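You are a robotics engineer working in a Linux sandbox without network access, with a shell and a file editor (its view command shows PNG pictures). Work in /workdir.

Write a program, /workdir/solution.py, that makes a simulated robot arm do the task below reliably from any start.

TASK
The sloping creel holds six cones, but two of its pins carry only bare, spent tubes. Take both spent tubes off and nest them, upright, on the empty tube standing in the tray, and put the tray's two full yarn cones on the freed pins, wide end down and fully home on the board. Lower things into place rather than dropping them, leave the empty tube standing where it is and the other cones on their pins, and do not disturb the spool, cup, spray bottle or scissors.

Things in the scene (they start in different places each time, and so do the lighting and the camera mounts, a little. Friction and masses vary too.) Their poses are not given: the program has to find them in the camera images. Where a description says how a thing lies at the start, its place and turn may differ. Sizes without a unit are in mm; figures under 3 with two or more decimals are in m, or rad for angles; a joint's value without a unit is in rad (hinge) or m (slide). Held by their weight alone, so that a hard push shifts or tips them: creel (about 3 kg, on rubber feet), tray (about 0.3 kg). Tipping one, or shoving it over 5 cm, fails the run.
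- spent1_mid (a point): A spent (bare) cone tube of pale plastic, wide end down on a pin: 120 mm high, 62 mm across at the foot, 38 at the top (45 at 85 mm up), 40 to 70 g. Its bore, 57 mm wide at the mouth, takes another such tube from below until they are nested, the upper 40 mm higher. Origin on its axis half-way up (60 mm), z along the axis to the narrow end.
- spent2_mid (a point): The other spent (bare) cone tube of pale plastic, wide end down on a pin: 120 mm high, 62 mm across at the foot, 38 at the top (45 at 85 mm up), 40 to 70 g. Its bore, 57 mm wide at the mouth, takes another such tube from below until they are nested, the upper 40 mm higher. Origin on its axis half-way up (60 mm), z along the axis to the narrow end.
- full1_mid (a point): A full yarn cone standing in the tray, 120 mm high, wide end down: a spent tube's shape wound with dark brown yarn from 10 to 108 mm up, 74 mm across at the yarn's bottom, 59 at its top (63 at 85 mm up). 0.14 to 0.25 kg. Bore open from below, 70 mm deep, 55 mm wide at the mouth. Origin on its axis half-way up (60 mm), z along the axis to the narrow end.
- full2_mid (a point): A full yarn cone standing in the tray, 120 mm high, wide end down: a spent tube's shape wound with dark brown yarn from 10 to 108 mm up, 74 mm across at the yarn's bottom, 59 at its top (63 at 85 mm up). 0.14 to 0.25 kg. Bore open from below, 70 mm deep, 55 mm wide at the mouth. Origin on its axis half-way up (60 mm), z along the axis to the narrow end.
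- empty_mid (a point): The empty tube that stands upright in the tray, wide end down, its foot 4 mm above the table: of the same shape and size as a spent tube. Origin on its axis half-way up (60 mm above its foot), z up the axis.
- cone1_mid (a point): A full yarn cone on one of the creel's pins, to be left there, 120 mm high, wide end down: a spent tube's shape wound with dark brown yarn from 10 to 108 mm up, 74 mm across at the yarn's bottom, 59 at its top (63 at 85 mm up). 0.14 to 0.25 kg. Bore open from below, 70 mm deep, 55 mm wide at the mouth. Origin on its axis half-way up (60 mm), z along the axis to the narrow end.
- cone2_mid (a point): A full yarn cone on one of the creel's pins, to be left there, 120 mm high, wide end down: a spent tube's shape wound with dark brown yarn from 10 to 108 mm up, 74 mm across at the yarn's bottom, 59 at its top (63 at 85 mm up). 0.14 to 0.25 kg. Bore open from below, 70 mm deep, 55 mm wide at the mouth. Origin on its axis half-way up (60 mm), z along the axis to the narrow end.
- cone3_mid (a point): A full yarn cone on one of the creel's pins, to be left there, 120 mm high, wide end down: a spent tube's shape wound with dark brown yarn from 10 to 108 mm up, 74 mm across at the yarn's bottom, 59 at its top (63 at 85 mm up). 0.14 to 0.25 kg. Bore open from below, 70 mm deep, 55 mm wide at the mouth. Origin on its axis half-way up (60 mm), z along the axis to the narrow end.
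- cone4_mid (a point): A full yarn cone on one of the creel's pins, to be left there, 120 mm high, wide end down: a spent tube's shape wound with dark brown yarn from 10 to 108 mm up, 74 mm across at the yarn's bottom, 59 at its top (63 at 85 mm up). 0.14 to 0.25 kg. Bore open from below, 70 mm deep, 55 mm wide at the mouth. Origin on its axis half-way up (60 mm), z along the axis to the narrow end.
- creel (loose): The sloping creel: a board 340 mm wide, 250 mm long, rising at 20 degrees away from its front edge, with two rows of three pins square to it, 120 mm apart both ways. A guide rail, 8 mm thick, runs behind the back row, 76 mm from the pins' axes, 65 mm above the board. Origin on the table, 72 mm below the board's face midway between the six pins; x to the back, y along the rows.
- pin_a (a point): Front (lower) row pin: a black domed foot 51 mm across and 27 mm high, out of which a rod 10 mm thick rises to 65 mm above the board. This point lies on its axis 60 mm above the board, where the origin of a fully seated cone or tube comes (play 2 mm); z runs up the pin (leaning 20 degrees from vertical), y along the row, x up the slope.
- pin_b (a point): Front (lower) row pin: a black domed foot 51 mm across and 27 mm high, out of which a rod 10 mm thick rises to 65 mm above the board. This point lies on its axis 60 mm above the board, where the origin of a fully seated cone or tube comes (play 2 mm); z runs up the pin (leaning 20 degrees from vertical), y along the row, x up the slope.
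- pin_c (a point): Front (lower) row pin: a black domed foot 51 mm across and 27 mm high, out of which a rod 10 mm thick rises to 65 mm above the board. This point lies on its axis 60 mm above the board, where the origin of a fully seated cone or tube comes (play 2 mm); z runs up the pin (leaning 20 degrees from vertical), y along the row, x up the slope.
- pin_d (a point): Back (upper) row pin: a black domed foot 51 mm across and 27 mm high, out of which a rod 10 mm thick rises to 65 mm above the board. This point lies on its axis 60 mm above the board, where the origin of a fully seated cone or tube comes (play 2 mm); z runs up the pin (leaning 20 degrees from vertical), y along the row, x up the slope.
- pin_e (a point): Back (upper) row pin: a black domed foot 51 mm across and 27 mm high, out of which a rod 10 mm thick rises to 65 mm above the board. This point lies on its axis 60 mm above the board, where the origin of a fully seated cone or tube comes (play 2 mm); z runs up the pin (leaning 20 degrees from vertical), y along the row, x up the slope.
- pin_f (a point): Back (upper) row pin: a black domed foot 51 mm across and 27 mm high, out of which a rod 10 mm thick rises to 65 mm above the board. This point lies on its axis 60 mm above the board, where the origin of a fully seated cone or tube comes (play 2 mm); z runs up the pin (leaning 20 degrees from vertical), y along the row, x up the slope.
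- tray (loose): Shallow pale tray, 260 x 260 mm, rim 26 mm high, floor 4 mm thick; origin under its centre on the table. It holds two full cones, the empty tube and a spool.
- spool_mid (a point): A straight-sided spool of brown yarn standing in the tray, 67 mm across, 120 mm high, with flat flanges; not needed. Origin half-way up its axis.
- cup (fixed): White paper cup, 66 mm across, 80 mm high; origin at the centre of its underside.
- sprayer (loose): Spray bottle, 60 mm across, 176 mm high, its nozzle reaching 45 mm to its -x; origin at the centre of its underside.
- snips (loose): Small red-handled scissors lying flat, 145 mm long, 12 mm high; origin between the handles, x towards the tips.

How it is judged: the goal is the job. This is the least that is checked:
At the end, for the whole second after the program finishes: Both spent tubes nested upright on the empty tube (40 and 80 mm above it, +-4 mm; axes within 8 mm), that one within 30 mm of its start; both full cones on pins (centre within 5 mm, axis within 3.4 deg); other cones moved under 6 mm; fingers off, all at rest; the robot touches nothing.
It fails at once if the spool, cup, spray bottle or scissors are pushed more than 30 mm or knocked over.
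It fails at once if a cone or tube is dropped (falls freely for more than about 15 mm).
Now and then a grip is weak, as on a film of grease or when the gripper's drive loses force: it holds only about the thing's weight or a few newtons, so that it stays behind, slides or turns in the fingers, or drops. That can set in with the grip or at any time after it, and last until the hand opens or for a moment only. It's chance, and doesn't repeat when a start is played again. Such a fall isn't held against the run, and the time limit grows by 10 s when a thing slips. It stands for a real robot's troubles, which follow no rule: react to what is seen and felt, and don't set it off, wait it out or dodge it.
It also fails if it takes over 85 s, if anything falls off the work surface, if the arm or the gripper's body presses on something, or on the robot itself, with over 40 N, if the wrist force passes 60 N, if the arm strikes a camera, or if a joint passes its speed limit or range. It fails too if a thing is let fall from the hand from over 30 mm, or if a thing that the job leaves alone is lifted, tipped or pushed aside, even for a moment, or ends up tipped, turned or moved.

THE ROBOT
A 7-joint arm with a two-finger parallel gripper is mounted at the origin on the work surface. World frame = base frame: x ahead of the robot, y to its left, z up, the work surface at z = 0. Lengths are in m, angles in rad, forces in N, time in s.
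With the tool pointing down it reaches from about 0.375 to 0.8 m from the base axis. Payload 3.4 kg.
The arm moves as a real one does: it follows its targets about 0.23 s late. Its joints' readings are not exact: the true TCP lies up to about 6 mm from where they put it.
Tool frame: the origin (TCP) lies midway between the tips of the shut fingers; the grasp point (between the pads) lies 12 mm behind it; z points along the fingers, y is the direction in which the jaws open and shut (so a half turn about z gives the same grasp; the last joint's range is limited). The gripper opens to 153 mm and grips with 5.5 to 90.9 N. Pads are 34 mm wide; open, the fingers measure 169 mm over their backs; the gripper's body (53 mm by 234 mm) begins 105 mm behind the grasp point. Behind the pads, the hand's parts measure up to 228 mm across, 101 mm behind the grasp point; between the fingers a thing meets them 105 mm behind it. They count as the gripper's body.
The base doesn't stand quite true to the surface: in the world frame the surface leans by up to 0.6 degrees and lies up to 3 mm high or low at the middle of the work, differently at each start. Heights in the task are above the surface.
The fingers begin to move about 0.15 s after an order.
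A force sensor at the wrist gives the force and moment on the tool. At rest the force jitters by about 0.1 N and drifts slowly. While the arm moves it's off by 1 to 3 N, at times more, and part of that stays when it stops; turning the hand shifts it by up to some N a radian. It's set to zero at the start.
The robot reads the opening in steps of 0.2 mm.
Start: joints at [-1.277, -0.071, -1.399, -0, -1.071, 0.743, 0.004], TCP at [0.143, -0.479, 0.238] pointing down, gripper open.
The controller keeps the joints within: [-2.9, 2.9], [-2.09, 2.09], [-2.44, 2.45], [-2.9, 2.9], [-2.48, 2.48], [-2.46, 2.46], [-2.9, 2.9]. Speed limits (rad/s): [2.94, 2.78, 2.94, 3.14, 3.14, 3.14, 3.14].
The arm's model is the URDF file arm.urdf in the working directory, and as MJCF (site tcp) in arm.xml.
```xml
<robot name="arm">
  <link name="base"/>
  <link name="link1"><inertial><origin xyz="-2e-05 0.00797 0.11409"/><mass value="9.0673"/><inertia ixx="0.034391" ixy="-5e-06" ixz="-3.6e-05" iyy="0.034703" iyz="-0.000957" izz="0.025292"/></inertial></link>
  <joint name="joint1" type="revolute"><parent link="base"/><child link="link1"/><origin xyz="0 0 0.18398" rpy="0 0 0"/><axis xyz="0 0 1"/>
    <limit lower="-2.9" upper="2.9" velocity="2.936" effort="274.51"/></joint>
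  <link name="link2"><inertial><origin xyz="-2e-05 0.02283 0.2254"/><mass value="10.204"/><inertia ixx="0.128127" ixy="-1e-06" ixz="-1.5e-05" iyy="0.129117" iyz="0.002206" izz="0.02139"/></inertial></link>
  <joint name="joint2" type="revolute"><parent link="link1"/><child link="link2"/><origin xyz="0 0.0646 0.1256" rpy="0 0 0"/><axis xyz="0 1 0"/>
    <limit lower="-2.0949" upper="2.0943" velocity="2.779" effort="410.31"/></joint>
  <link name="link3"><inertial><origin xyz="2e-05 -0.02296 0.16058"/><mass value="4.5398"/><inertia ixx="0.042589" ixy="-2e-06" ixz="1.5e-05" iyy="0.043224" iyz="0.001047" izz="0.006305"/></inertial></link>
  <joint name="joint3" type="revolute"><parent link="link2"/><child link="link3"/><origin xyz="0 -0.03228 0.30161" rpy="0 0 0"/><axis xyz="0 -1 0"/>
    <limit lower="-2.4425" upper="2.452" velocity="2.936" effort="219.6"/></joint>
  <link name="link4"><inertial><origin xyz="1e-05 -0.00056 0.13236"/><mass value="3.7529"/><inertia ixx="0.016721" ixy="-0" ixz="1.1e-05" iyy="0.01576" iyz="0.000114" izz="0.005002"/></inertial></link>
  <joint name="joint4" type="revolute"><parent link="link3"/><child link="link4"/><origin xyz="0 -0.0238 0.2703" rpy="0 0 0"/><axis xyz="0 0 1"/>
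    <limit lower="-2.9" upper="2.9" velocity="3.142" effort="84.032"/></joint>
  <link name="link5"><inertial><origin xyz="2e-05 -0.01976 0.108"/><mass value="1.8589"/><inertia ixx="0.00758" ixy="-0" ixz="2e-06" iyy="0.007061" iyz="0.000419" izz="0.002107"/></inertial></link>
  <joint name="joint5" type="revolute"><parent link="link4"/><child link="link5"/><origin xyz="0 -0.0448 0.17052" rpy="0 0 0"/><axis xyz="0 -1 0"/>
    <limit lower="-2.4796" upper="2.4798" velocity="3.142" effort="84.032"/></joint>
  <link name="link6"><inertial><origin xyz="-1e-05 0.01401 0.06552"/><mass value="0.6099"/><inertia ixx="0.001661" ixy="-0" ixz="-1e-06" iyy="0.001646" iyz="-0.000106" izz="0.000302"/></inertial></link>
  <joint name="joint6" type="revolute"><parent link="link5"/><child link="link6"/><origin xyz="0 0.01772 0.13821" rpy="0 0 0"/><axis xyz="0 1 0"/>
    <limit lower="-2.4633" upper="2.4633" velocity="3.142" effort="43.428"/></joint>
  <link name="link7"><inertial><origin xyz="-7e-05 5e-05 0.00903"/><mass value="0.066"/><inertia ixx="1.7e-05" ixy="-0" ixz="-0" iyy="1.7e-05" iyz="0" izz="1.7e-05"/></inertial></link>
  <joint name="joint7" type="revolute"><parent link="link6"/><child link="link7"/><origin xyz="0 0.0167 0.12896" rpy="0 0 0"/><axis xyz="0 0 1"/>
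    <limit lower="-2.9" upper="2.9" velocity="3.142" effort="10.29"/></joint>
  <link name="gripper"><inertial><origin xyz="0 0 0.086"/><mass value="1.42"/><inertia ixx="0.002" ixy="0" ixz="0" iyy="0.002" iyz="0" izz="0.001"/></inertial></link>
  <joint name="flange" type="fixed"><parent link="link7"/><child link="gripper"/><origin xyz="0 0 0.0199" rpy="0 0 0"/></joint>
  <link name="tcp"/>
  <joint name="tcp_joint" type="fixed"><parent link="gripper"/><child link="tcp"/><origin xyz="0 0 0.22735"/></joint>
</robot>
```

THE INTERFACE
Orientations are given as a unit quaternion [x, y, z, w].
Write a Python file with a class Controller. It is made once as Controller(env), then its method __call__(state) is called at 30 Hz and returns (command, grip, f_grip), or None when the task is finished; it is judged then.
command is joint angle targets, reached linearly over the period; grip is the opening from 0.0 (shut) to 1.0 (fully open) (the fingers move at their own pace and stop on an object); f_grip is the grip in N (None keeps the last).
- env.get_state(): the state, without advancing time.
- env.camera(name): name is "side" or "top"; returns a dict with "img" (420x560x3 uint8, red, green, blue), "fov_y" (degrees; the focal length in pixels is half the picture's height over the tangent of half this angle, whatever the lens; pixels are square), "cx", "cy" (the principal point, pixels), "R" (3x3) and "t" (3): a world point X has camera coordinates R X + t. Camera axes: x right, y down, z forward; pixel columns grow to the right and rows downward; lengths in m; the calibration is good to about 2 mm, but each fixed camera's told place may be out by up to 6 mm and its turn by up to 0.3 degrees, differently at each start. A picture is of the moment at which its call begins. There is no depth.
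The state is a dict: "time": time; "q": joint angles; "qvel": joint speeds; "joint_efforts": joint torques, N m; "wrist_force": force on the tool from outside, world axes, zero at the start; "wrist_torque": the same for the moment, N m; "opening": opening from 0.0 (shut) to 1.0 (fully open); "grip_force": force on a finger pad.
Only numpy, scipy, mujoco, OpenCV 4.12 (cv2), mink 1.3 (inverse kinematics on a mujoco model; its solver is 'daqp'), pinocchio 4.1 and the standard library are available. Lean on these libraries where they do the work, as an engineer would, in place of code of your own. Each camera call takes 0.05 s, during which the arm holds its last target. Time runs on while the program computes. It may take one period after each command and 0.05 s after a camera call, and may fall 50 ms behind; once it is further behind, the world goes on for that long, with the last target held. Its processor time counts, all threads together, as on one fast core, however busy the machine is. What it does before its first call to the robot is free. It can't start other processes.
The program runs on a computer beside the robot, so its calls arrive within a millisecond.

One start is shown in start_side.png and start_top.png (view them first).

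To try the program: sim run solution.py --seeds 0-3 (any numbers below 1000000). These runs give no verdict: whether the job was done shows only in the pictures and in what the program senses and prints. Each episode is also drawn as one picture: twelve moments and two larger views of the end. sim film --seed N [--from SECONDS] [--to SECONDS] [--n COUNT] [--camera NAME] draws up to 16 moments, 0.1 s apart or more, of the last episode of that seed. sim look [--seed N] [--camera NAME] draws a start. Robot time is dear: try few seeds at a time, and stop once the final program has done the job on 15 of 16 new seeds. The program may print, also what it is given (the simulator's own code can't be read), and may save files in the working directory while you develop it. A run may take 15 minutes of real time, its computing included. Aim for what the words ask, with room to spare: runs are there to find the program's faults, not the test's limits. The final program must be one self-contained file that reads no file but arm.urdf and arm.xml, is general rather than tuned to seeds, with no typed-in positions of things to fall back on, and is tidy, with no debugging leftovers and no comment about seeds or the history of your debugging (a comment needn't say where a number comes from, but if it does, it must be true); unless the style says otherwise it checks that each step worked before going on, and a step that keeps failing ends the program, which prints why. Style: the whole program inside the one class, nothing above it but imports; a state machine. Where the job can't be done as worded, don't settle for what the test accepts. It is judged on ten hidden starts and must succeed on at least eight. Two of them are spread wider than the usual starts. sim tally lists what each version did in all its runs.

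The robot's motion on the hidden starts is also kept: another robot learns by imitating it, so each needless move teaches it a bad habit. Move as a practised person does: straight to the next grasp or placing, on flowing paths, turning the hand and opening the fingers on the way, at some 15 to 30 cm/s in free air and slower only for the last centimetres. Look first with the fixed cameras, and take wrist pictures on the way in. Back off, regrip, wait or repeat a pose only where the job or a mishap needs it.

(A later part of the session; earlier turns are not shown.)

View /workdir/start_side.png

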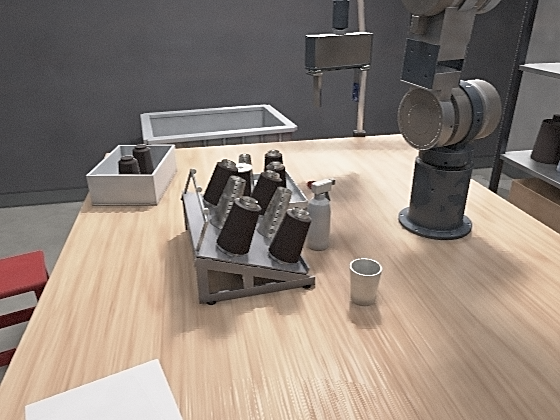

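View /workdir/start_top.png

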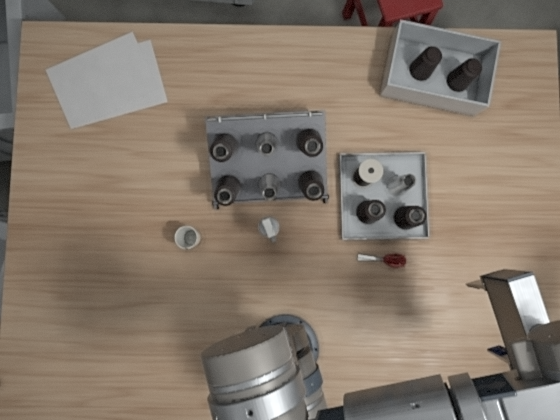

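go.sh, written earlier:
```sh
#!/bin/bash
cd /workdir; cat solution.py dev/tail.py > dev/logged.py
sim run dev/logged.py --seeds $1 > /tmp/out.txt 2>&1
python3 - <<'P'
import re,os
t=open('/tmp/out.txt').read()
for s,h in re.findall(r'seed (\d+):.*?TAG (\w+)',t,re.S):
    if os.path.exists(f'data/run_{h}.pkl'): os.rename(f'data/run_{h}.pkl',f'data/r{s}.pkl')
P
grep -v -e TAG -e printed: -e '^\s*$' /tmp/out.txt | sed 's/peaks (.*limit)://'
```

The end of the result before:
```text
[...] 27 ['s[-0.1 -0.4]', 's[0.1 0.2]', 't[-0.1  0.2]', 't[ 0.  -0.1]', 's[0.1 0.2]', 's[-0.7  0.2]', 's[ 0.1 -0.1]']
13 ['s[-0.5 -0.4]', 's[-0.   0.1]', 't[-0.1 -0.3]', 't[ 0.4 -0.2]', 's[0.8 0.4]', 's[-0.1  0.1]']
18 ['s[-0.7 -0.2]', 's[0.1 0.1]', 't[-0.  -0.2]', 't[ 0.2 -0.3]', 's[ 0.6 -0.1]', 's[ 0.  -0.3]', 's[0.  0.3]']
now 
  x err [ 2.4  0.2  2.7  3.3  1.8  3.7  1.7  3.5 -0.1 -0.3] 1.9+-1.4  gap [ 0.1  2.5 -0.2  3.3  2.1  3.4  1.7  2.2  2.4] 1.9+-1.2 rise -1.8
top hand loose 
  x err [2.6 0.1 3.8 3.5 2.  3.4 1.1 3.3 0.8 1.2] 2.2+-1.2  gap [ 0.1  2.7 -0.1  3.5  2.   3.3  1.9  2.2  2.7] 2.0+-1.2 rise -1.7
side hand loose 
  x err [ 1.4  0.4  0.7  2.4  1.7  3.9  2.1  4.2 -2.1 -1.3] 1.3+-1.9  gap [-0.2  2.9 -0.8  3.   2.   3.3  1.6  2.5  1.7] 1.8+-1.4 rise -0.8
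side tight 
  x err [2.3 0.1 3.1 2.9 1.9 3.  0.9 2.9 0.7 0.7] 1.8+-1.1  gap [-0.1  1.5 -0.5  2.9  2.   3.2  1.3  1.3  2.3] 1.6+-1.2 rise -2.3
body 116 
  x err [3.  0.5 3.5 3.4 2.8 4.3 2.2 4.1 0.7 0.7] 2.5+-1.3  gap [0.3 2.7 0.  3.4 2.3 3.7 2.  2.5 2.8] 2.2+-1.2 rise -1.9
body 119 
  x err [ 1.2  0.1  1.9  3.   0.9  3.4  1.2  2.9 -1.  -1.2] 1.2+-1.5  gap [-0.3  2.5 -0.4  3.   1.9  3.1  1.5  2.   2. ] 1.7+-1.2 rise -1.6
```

```bash
cd /workdir && cat -n solution.py | sed -n 1,520p
```

```bash
cd /workdir && cat -n solution.py | sed -n 520,1100p
```

```bash
cd /workdir && cat dev/tail.py dev/go.sh; cat dev/lat.py; sim tally
```

```text
     1	from bisect import insort
     2	from copy import copy
     3	from itertools import product
     4	from operator import itemgetter
     5	from types import SimpleNamespace as Record
     6	
     7	import cv2
     8	import mink
     9	import mujoco
    10	import numpy as np
    11	from scipy.optimize import least_squares
    12	from scipy.spatial.transform import Rotation
    13	
    14	
    15	class Controller:
    16	    """Swaps the creel's two spent tubes for the tray's two full cones.
    17	
    18	    States: survey, then for each thing reach > close > carry > lower > release, then withdraw.
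    19	    Mishaps lead to halt (set a sliding thing back), reopen (the fingers are empty) and review
    20	    (stand back and find everything again). A thing found lying is stood up and gripped afresh.
    21	
    22	    Cameras, joint readings and table are each a few millimetres out, so all are fitted together
    23	    to pictures of the things and of the hand. A pose is (x, y, z, tilt about x, tilt about y,
    24	    heading of the jaws). A thing is at a site (six pins, four spots in the tray) plus an offset.
    25	    """
    26	
    27	    UP = np.array([0.0, 0.0, 1.0])
    28	    PERIOD = 1 / 30
    29	
    30	    # Turned shapes, as (height above the foot, radius) at both ends.
    31	    SHAPES = {"tube": ((0.0, 0.031), (0.120, 0.019)),
    32	              "cone": ((0.010, 0.037), (0.108, 0.0295)),
    33	              "spool": ((0.0, 0.0335), (0.120, 0.0335))}
    34	    NECK = ((0.108, 0.0202), (0.120, 0.019))
    35	    HEIGHT = 0.120
    36	    NEST_RISE = 0.040
    37	    SPRAYER_HEIGHT, CUP_HEIGHT = 0.176, 0.080
    38	    TRAY_FLOOR = 0.004
    39	    LEAST_MATCH = {"tube": 0.22, "cone": 0.35, "spool": 0.35}
    40	
    41	    # The creel, in the board's frame: up the slope, along the rows, out of the board.
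    42	    SLOPE = np.radians(20)
    43	    BOARD_HEIGHT = 0.072
    44	    BOARD_CENTRE = np.array([0.018, 0.0, 0.0])
    45	    PINS = np.array([[-0.06, -0.12, 0], [-0.06, 0, 0], [-0.06, 0.12, 0],
    46	                     [0.06, -0.12, 0], [0.06, 0, 0], [0.06, 0.12, 0]])
    47	    PIN_PLAY = 0.002  # resting cones hang this far down the slope from their pins' axes
    48	    LOOSE = 10  # the site of a thing that is neither on a pin nor where it started
    49	
    50	    # The hand.
    51	    STROKE = 0.153
    52	    GRIP_HEIGHTS = (0.062, 0.080)
    53	    OPENING = {"tube": 0.080, "cone": 0.092}
    54	    GRIP_FORCE = {"tube": 18.0, "cone": 25.0}
    55	    SEAT_FORCE = {"tube": 2.5, "cone": 4.0}
    56	    MAX_TRIES = 5
    57	
    58	    # Motion.
    59	    SPEED = 0.28
    60	    CREEP = 0.014
    61	    ACCEL = 0.7
    62	    TURN_RATE = 1.3
    63	    NEAREST = 0.42  # paths bend round the base at this distance
    64	
    65	    # Parts of the fitted vector, and how far each may be from its first guess.
    66	    CAMERA = {"top": slice(0, 6), "side": slice(6, 12)}
    67	    JOINTS, TABLE, CREEL, SPOTS = slice(12, 19), slice(19, 22), slice(22, 25), slice(25, 33)
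    68	    SPREAD = np.r_[([0.0035] * 3 + [0.0026] * 3) * 2, [0.0025] * 7, 0.002, 0.005, 0.005, [0.1] * 11]
    69	
    70	    def __init__(self, env):
    71	        cv2.setNumThreads(0)
    72	        self.env = env
    73	        self.model = mujoco.MjModel.from_xml_path("arm.xml")
    74	        self.data = mujoco.MjData(self.model)
    75	        self.arm = mink.Configuration(self.model)
    76	        self.tool_task = mink.FrameTask("tcp", "site", 1.0, 0.3)
    77	        self.posture_task = mink.PostureTask(self.model, [0, 0, 0.002, 0.003, 0.003, 0.003, 0])
    78	        self.limits = [mink.ConfigurationLimit(self.model, gain=0.5, min_distance_from_limits=0.06)]
    79	        self.guess = np.zeros(len(self.SPREAD))
    80	        self.estimate = self.guess.copy()
    81	        self.joint_error = np.zeros(7)
    82	        self.sightings, self.shots, self.agenda, self.forces = [], {}, [], []
    83	        self.width = self.opening = self.STROKE
    84	        self.force = self.GRIP_FORCE["tube"]
    85	        self.pose = self.path = self.job = None
    86	        self.exit = Record(axis=np.zeros(3), length=0.0)
    87	        self.calibrating, self.doubt, self.reviews = True, False, 0
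    88	        self.lost_at = np.zeros(3)
    89	        self.now = self.entered = 0.0
    90	        self.state = self._survey
    91	
    92	    def __call__(self, sensed):
    93	        self.dt, self.now = min(sensed["time"] - self.now, 0.1), sensed["time"]
    94	        width = sensed["opening"] * self.STROKE
    95	        self.closing, self.width = self.width - width, width
    96	        self.forces = self.forces[-14:] + [np.array(sensed["wrist_force"])]
    97	        q = np.array(sensed["q"])
    98	        self.tcp, tool = self._kinematics(q + self.joint_error)
    99	        if self.pose is None:
   100	            self.arm.update(q)
   101	            self.posture_task.set_target(q)
   102	            self.pose = np.r_[self.tcp, 0, 0, np.arctan2(tool[1, 1], tool[0, 1])]
   103	        self.state()
   104	        if self.state is None:
   105	            return None
   106	        if self.agenda and self.now >= self.agenda[0][0]:
   107	            _, action, arguments = self.agenda.pop(0)
   108	            action(*arguments)
   109	        self._solve(self.arm, self.pose)
   110	        return self.arm.q - self.joint_error, self.opening / self.STROKE, self.force
   111	
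   112	    # ------------------------------------------------------------------ states
   113	
   114	    def _enter(self, state):
   115	        self.state, self.entered = state, self.now
   116	
   117	    def _later(self, delay, action, *arguments):
   118	        insort(self.agenda, (self.now + delay, action, arguments), key=itemgetter(0))
   119	
   120	    def _give_up(self, why):
   121	        print(f"Stopped at {self.now:.1f} s: {why}.")
   122	        self.state = None
   123	
   124	    def _survey(self):
   125	        """Find everything from above, then bring the side camera into agreement."""
   126	        self.first_view = self._look("top")
   127	        problem = self._read_scene(self.first_view)
   128	        if problem:
   129	            return self._give_up(problem)
   130	        self._sight_cones(self._look("side"))
   131	        self._calibrate()
   132	        self._start_job()
   133	        if self.state is not None:
   134	            span = self.path.times[-1]
   135	            for delay, name in ((0.8, "top"), (0.35 * span + 0.6, "top"), (span - 0.6, "side")):
   136	                self._later(delay, self._sight_hand, name)
   137	
   138	    def _start_job(self):
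   139	        """Set off for the next thing, or withdraw when none is left."""
   140	        self.job = job = self._next_job()
   141	        if job is None:
   142	            end = self.pose + np.r_[0.11 * self.exit.axis, 0, 0, 0]
   143	            self._plan(lambda: end)
   144	            return self._enter(self._withdraw)
   145	        job.thing.tries += 1
   146	        if job.thing.tries > self.MAX_TRIES:
   147	            return self._give_up(f"a {job.thing.kind} is still not in place after {self.MAX_TRIES} tries")
   148	        if not self._plan_reach():
   149	            return self._give_up(f"a {job.thing.kind} is where the hand cannot get at it")
   150	        self._enter(self._reach)
   151	
   152	    def _reach(self):
   153	        self._follow()
   154	        if self.path.clock >= self.path.exit_time:
   155	            self.opening = self.OPENING[self.job.thing.kind]
   156	            if np.linalg.norm(self.forces[-1] - np.median(self.forces, axis=0)) > 12:
   157	                self.pose[:3] = self.tcp
   158	                self.exit = Record(axis=self._approach(self.job.thing), length=0.06)
   159	                return self._start_review()
   160	        if self.path.clock >= self.path.times[-1] + 0.1:
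   161	            self.opening, self.force = 0.0, self.GRIP_FORCE[self.job.thing.kind]
   162	            if any(t.placed and not t.seen for t in self.things):
   163	                self._later(0.1, self._inspect_from_above)
   164	            else:
   165	                self._later(0.15, self._sight_hand, "side")
   166	            self._enter(self._close)
   167	
   168	    def _close(self):
   169	        """Wait for the fingers to stop, and check by their opening that they have the thing."""
   170	        self._follow()
   171	        job, waited = self.job, self.now - self.entered
   172	        if waited < 0.3 or (self.closing > 0.0005 and waited < 1.5):
   173	            return None
   174	        if self.doubt or abs(self.width - self._girth(job.thing.kind, job.grip)) > 0.009:
   175	            self.doubt, self.exit.length = True, 0.065
   176	            return self._let_go()
   177	        job.grip = (self.tcp - self._pose_on(job.thing, 0.0, job.lean, job.heading)[:3]) @ self._where(job.thing)[1]
   178	        job.width, job.start = self.width, self.tcp.copy()
   179	        if job.thing.site < 6:
   180	            self.pose[:3] += self.PIN_PLAY * self.layout.creel[:, 0]
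   181	        self._start_carry(job.target)
   182	        if not any(t.placed for t in self.things):
   183	            self._later(self.path.entry_time - 0.5, self._sight_hand, "side")
   184	
   185	    def _start_carry(self, target):
   186	        self.job.target = target
   187	        if not self._plan_carry():
   188	            return self._give_up(f"there is no clear way to set the {target.kind} down")
   189	        self._enter(self._carry)
   190	
   191	    def _carry(self):
   192	        self._follow()
   193	        job = self.job
   194	        if not self._still_held():
   195	            self._after_loss()
   196	        elif job.slide > 0.010 and job.rise < 0.04 and not job.returning:
   197	            job.returning = True
   198	            self._enter(self._halt)
   199	        elif self.path.clock > self.path.entry_time + 0.25:
   200	            self.rest_force = np.median(self.forces, axis=0)
   201	            self._enter(self._lower)
   202	
   203	    def _halt(self):
   204	        """The thing slides as it is lifted: stop, then set it back to grip it afresh."""
   205	        if not self._still_held():
   206	            self._after_loss()
   207	        elif self.now - self.entered > 0.35:
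   208	            self.exit.length = 0.0
   209	            self._start_carry(self.job.origin)
   210	
   211	    def _lower(self):
   212	        """Go down until the seat pushes back, or the fingers slide down the thing's taper."""
   213	        self._follow()
   214	        job = self.job
   215	        if not self._still_held():
   216	            return self._after_loss()
   217	        axis = self._approach(job.target)
   218	        gap = (self.tcp - self.path.goal()[:3]) @ axis
   219	        push = (np.mean(self.forces[-2:], axis=0) - self.rest_force) @ axis
   220	        wedged = job.slide - self._slide()
   221	        near = gap < (0.02 if job.lean else 0.004)
   222	        if (push > self.SEAT_FORCE[job.thing.kind] or wedged > 0.005) if near else (push > 8.0 or wedged > 0.015):
   223	            self.pose[:3] += ((self.tcp - self.pose[:3]) @ axis + 0.0005) * axis
   224	            if gap < (0.025 if job.lean or job.returning else 0.008):
   225	                self.doubt = bool(self.doubt or job.lean or abs(gap) > 0.012 + job.slide / 2)
   226	                self.opening = self.width + 0.024
   227	                return self._enter(self._release)
   228	        elif self.path.clock < self.path.times[-1] + 0.4:
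   229	            return None
   230	        if job.returning:
   231	            return self._give_up(f"the {job.thing.kind} will neither go into place nor back where it was")
   232	        job.returning = self.doubt = True
   233	        self.exit = Record(axis=axis, length=max(0.02, self.path.entry - gap))
   234	        self._start_carry(job.origin)
   235	
   236	    def _release(self):
   237	        job = self.job
   238	        if self.width > self.opening - 0.022:
   239	            self._settle(job.thing, job.target, placed=not (job.returning or job.lean))
   240	            self.exit = Record(axis=self._approach(job.thing), length=self.HEIGHT - job.grip + 0.005)
   241	            self._go_on()
   242	        elif self.now - self.entered > 1.5:
   243	            self._give_up("the fingers do not open")
   244	
   245	    def _after_loss(self):
   246	        """The fingers are empty: regrip a thing that stayed behind, look for one that fell."""
   247	        job = self.job
   248	        self.doubt = bool(job.lean or job.lift > 0.012)
   249	        self.lost_at = self.tcp.copy()
   250	        self.exit = Record(axis=self._approach(job.thing), length=0.0)
   251	        if self.state == self._lower:
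   252	            self.pose[:3] = self.tcp
   253	            self.exit = Record(axis=self._approach(job.target), length=0.04)
   254	        self._let_go()
   255	
   256	    def _let_go(self):
   257	        self.opening = self.OPENING[self.job.thing.kind]
   258	        self._enter(self._reopen)
   259	
   260	    def _reopen(self):
   261	        if self.width > self.opening - 0.025 and self.now - self.entered > 0.25:
   262	            self._go_on()
   263	        elif self.now - self.entered > 2.0:
   264	            self._give_up("the fingers do not open")
   265	
   266	    def _go_on(self):
   267	        if self.doubt:
   268	            self._start_review()
   269	        else:
   270	            self._start_job()
   271	
   272	    def _start_review(self):
   273	        """Take the arm out of the top camera's sight of the work."""
   274	        self.reviews += 1
   275	        if self.reviews > self.MAX_TRIES:
   276	            return self._give_up("things keep going astray")
   277	        self.agenda.clear()
   278	        self.calibrating = self.doubt = False
   279	        self.last_feet = np.inf
   280	        bearing = np.copysign(1.3, self.tcp[1])
   281	        end = np.r_[0.48 * np.cos(bearing), 0.48 * np.sin(bearing), 0.28, 0, 0, max(0.0, bearing)]
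   282	        self._plan(lambda: end, Record(axis=self.UP, length=0.0), self._hand_points(self.opening, True),
   283	                   self._obstacles())
   284	        self._enter(self._review)
   285	
   286	    def _review(self):
   287	        """Once nothing rolls any more, find everything again and carry on from there."""
   288	        self._follow()
   289	        if self.path.clock < self.path.times[-1] + 0.3 or self.now - self.entered < 0.4:
   290	            return None
   291	        self.last_view, self.entered = self._look("top"), self.now
   292	        problem = self._read_changes(self.last_view)
   293	        feet = np.array([self._where(thing)[0] for thing in self.things])
   294	        moving, self.last_feet = abs(feet - self.last_feet).max() > 0.002, feet
   295	        if (problem or moving) and self.path.clock < self.path.times[-1] + 5.0:
   296	            return None
   297	        if problem:
   298	            return self._give_up(problem)
   299	        if all(t.placed for t in self.things if t.wanted):
   300	            return self._enter(None)
   301	        self.exit = Record(axis=np.zeros(3), length=0.0)
   302	        self._start_job()
   303	
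   304	    def _withdraw(self):
   305	        """Back off the last cone and check the result in both cameras."""
   306	        self._follow()
   307	        if self.path.clock > self.path.times[-1] + 0.2:
   308	            self._inspect_from_above()
   309	            self._inspect_from_side()
   310	            if self.doubt:
   311	                self.exit.length = 0.0
   312	                self._start_review()
   313	            else:
   314	                self._enter(None)
   315	
   316	    # ----------------------------------------------------------------- the job
   317	
   318	    def _next_job(self):
   319	        """Strays first; else alternate between creel and tray, so that the hand never crosses empty."""
   320	        waiting = [t for t in self.things if t.wanted and not t.placed]
   321	        if not waiting:
   322	            return None
   323	        tubes, cones = ([t for t in waiting if t.kind == kind] for kind in ("tube", "cone"))
   324	        pins = [t.site for t in cones if t.site < 6] + self._free_pins()
   325	        stack = self._where(self.empty)[0]
   326	        if pins and cones and not any(t.site == self.LOOSE for t in tubes):
   327	            # The cone nearer the stack goes first, while the stack is still low.
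   328	            thing = min(cones, key=lambda t: (6 <= t.site < self.LOOSE, t.site == self.LOOSE,
   329	                                              np.linalg.norm((self._where(t)[0] - stack) * [0.7, 1, 1])))
   330	            target = self._thing("cone", pins[0], self.PIN_PLAY * self.layout.creel[:, 0])
   331	        else:
   332	            thing = min(tubes, key=lambda t: (t.site != self.LOOSE, np.linalg.norm(self._where(t)[0] - self.tcp)))
   333	            target = self._next_nest()
   334	        return Record(thing=thing, target=target, origin=copy(thing), lean=0.0,
   335	                      slide=0.0, rise=0.0, lift=0.0, returning=False)
   336	
   337	    def _free_pins(self):
   338	        return [pin for pin in range(6) if not any(t.site == pin for t in self.things)]
   339	
   340	    def _stack(self):
   341	        return sorted((t for t in self.things if t.site == self.empty.site), key=lambda t: t.offset[2])
   342	
   343	    def _next_nest(self):
   344	        return self._thing("tube", self.empty.site, self._stack()[-1].offset + self.NEST_RISE * self.UP)
   345	
   346	    @staticmethod
   347	    def _thing(kind, site, offset=(0, 0, 0), lying=None, wanted=False):
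   348	        """A thing, or a place for one; lying is the axis of a thing that has fallen over."""
   349	        return Record(kind=kind, site=site, offset=np.array(offset, float), lying=lying,
   350	                      wanted=wanted, placed=False, seen=False, tries=0)
   351	
   352	    def _lying_place(self, kind, middle, heading):
   353	        dip = np.arctan(self._taper(kind) / 2)
   354	        axis = np.array([np.cos(heading) * np.cos(dip), np.sin(heading) * np.cos(dip), -np.sin(dip)])
   355	        middle = self._ground(middle) + self._girth(kind, self.HEIGHT / 2) / 2 * self.UP
   356	        return self._thing(kind, self.LOOSE, middle - self.HEIGHT / 2 * axis, lying=axis)
   357	
   358	    @staticmethod
   359	    def _settle(thing, place, placed=False):
   360	        thing.site, thing.lying, thing.placed = place.site, place.lying, placed
   361	        thing.offset = place.offset if place.site >= 6 else np.zeros(3)
   362	
   363	    def _where(self, thing):
   364	        """Foot and axis of a thing, in the world frame."""
   365	        axis = self.layout.axes[thing.site] if thing.lying is None else thing.lying
   366	        return self.layout.feet[thing.site] + thing.offset, axis
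   367	
   368	    def _approach(self, thing):
   369	        """The side from which a thing is reached: along its axis, or from above if it lies."""
   370	        return self.layout.axes[thing.site]
   371	
   372	    def _in_tray(self, point):
   373	        return cv2.pointPolygonTest(self.rim[:, :2].astype(np.float32), tuple(point[:2]), False) > 0
   374	
   375	    def _ground(self, point):
   376	        """The point on the table, or on the tray's floor, below a point."""
   377	        normal, floor = self.layout.axes[6], self.layout.feet[6]
   378	        return point - ((point - floor) @ normal + (0.0 if self._in_tray(point) else self.TRAY_FLOOR)) * normal
   379	
   380	    def _girth(self, kind, height):
   381	        (h0, r0), (h1, r1) = self.SHAPES[kind]
   382	        return 2 * (r0 + (r1 - r0) * (height - h0) / (h1 - h0))
   383	
   384	    def _taper(self, kind):
   385	        return self._girth(kind, 0.0) - self._girth(kind, 1.0)
   386	
   387	    def _slide(self):
   388	        """How far the tapered thing has slid out of the fingers, told by their opening."""
   389	        job = self.job
   390	        if job.lean:
   391	            return 0.0  # a lying thing rolls in the fingers, which changes their opening too
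   392	        end = self.SHAPES[job.thing.kind][1][0] + 0.004
   393	        return min((job.width - self.width) / self._taper(job.thing.kind), end - job.grip)
   394	
   395	    def _still_held(self):
   396	        """Keep track of how far the hand has risen, the thing has slid, and it has left its seat."""
   397	        job = self.job
   398	        if self.width < self._girth("tube", self.HEIGHT) - 0.004:
   399	            return False
   400	        job.slide = max(job.slide, self._slide())
   401	        if self.width > self._girth(job.thing.kind, self.HEIGHT):
   402	            job.rise = max(job.rise, np.linalg.norm(self.tcp - job.start))
   403	            job.lift = max(job.lift, job.rise - job.slide)
   404	        return True
   405	
   406	    # ------------------------------------------------------------------- grips
   407	
   408	    @staticmethod
   409	    def _rotations(poses):
   410	        poses = np.atleast_2d(poses)
   411	        c, s, o = np.cos(poses[:, 5]), np.sin(poses[:, 5]), np.zeros(len(poses))
   412	        down = np.stack([-s, c, o, c, s, o, o, o, o - 1], axis=1).reshape(-1, 3, 3)
   413	        return Rotation.from_rotvec(np.c_[poses[:, 3:5], o]).as_matrix() @ down
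   414	
   415	    def _pose_on(self, thing, height, lean, heading):
   416	        """The hand's pose for a grip at a height on a thing, the fingers leaning off the thing's axis."""
   417	        foot, axis = self._where(thing)
   418	        back = cv2.Rodrigues(lean * np.array([np.cos(heading), np.sin(heading), 0.0]))[0] @ axis
   419	        tilt = np.array([-back[1], back[0]]) / np.sinc(np.arccos(min(back[2], 1.0)) / np.pi)
   420	        return np.r_[foot + height * axis - (0.006 if lean else 0.0) * back, tilt, heading]
   421	
   422	    def _obstacles(self, skip=lambda thing: False):
   423	        """Everything in the way, as cylinders (foot, axis, length, radius)."""
   424	        layout = self.layout
   425	        up_slope, along, normal = layout.creel.T
   426	        rows = self.bystanders + [np.r_[0, 0, 0, self.UP, 0.42, 0.12]]  # with the robot's own base
   427	        for thing in self.things:
   428	            if not skip(thing):
   429	                foot, axis = self._where(thing)
   430	                rows += [np.r_[foot, axis, top, self._girth(thing.kind, top - 0.04) / 2] for top in (0.06, 0.12)]
   431	        rows += [np.r_[layout.feet[pin], normal, 0.065, 0.005] for pin in self._free_pins()]
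   432	        side = layout.feet[3] - 0.05 * along
   433	        for run, height, radius in ((0.076, 0.065, 0.007), (0.076, 0.03, 0.007), (0.075, -0.008, 0.012)):
   434	            rows.append(np.r_[side + run * up_slope + height * normal, along, 0.34, radius])  # rail, posts, edge
   435	        for run in (-0.165, -0.11, -0.04, 0.04):
   436	            under = (side + run * up_slope) * [1, 1, 0.5]
   437	            rows.append(np.r_[under, along, 0.34, under[2]])  # the frame under the board
   438	        rows += [np.r_[a, (b - a) / 0.26, 0.26, 0.004] for a, b in zip(self.rim, np.roll(self.rim, 1, axis=0))]
   439	        return np.array(rows)
   440	
   441	    @staticmethod
   442	    def _hand_points(width, leaning=False):
   443	        """Points, in the tool frame, on the fingers and under the body; if it leans, on its flanks and wrist too."""
   444	        points = [(x, side * (width / 2 + y), z) for x, side, (y, z) in product(
   445	            (-0.017, 0.0, 0.017), (-1, 1), ((0, 0), (0.008, 0), (0.010, -0.04), (0.014, -0.08)))]
   446	        across = np.linspace(-0.117, 0.117, 9)
   447	        points += product((-0.0265, 0.0, 0.0265), across, [-0.113])
   448	        if leaning:
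   449	            points += product((-0.0265, 0.0265), across, np.linspace(-0.135, -0.22, 5))
   450	            points += product((-0.035, 0.035), (-0.025, 0.025), (-0.26, -0.30, -0.34))
   451	        return np.array(points)
   452	
   453	    def _clearance(self, poses, points, obstacles):
   454	        """Distance from the hand's points to each obstacle (columns) at each pose (rows)."""
   455	        world = (points @ self._rotations(poses).transpose(0, 2, 1) + poses[:, None, :3]).reshape(-1, 3)
   456	        world, obstacles = world.astype(np.float32), obstacles.astype(np.float32)
   457	        feet, axes, lengths, radii = obstacles[:, :3], obstacles[:, 3:6], obstacles[:, 6], obstacles[:, 7]
   458	        along = world @ axes.T - (feet * axes).sum(1)
   459	        square = (world ** 2).sum(1)[:, None] - 2 * world @ feet.T + (feet ** 2).sum(1)
   460	        out = np.sqrt(np.maximum(square - along ** 2, 0)) - radii
   461	        over = abs(along - lengths / 2) - lengths / 2
   462	        gap = np.sqrt(np.maximum(out, 0) ** 2 + np.maximum(over, 0) ** 2) + np.minimum(np.maximum(out, over), 0)
   463	        return gap.reshape(len(poses), len(points), -1).min(1)
   464	
   465	    def _room(self, thing, pose, obstacles, leaning=False):
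   466	        """The least clearance of the open hand on its way down to a pose."""
   467	        poses = pose + np.outer((0.0, 0.03, 0.06), np.r_[self._approach(thing), 0, 0, 0])
   468	        return self._clearance(poses, self._hand_points(self.OPENING[thing.kind], leaning), obstacles).min()
   469	
   470	    def _best_heading(self, place, height, obstacles):
   471	        """Room and heading for a grip along the axis: jaws up the slope, unless something is in the way."""
   472	        foot, _ = self._where(place)
   473	        usual = self.estimate[self.CREEL][2]
   474	        options = []
   475	        for turn in sorted(np.radians(np.arange(-90, 131, 10)), key=abs):
   476	            if usual + turn > np.arctan2(foot[1], foot[0]) - 1.15:  # the last joint's range
   477	                room = min(self._room(place, self._pose_on(place, height, 0.0, usual + turn), obstacles), 0.013)
   478	                options.append((room - 0.005 * abs(turn), room, usual + turn))
   479	                if room >= 0.013:
   480	                    break
   481	        return max(options)[1:]
   482	
   483	    def _choose_grip(self, job):
   484	        """The deepest grip that leaves the hand room at both ends of the move."""
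   485	        at_pick = self._obstacles(lambda t: t is job.thing)
   486	        at_place = self._obstacles(lambda t: t is job.thing or t.site == job.target.site)
   487	        options = []
   488	        for height in self.GRIP_HEIGHTS:
   489	            rooms, headings = zip(self._best_heading(job.thing, height, at_pick),
   490	                                  self._best_heading(job.target, height, at_place))
   491	            merit = min(rooms) - 0.1 * height - 0.005 * abs(np.array(headings) - self.estimate[self.CREEL][2]).sum()
   492	            options.append((merit, min(rooms), height, *headings))
   493	        _, room, job.grip, job.heading, job.place_heading = max(options)
   494	        return room > 0.002
   495	
   496	    def _choose_righting(self, job):
   497	        """A slanted grip to stand a lying thing up on a bare spot, or else a plumb one to lay it there first."""
   498	        thing, obstacles = job.thing, self._obstacles(lambda t: t is job.thing)
   499	        foot, axis = self._where(thing)
   500	        spots = sorted(self._bare_spots(self.last_view), key=lambda spot: np.linalg.norm(spot - foot))
   501	
   502	        def bearing(vector):
   503	            return np.arctan2(vector[1], vector[0])
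   504	
   505	        def across(direction, sign, point):
   506	            """The heading square to a direction, as near the middle of the last joint's range as may be."""
   507	            middle = bearing(point) + np.pi / 2
   508	            return middle + (direction - sign * np.pi / 2 - middle + np.pi) % (2 * np.pi) - np.pi
   509	
   510	        def roomy(place, lean, heading, room):
   511	            return self._room(place, self._pose_on(place, job.grip, lean, heading), obstacles, True) > room
   512	
   513	        for room, slant, job.grip, sign in product((0.012, 0.004), (50, 65, 90), (0.07, 0.05, 0.09), (-1, 1)):
   514	            job.lean, job.heading = sign * np.radians(slant), across(bearing(axis), sign, foot)
   515	            pick = self._pose_on(thing, job.grip, job.lean, job.heading)
   516	            if not (roomy(thing, job.lean, job.heading, room) and self._reachable([pick])):
   517	                continue
   518	            skews = (-np.pi / 2, np.pi / 2) if slant == 90 else (0.0,) if sign < 0 else (-0.6, 0.6)
   519	            for spot, skew in product(spots, skews):
   520	                heading = job.place_heading = across(bearing(spot) + skew, sign, spot)
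```

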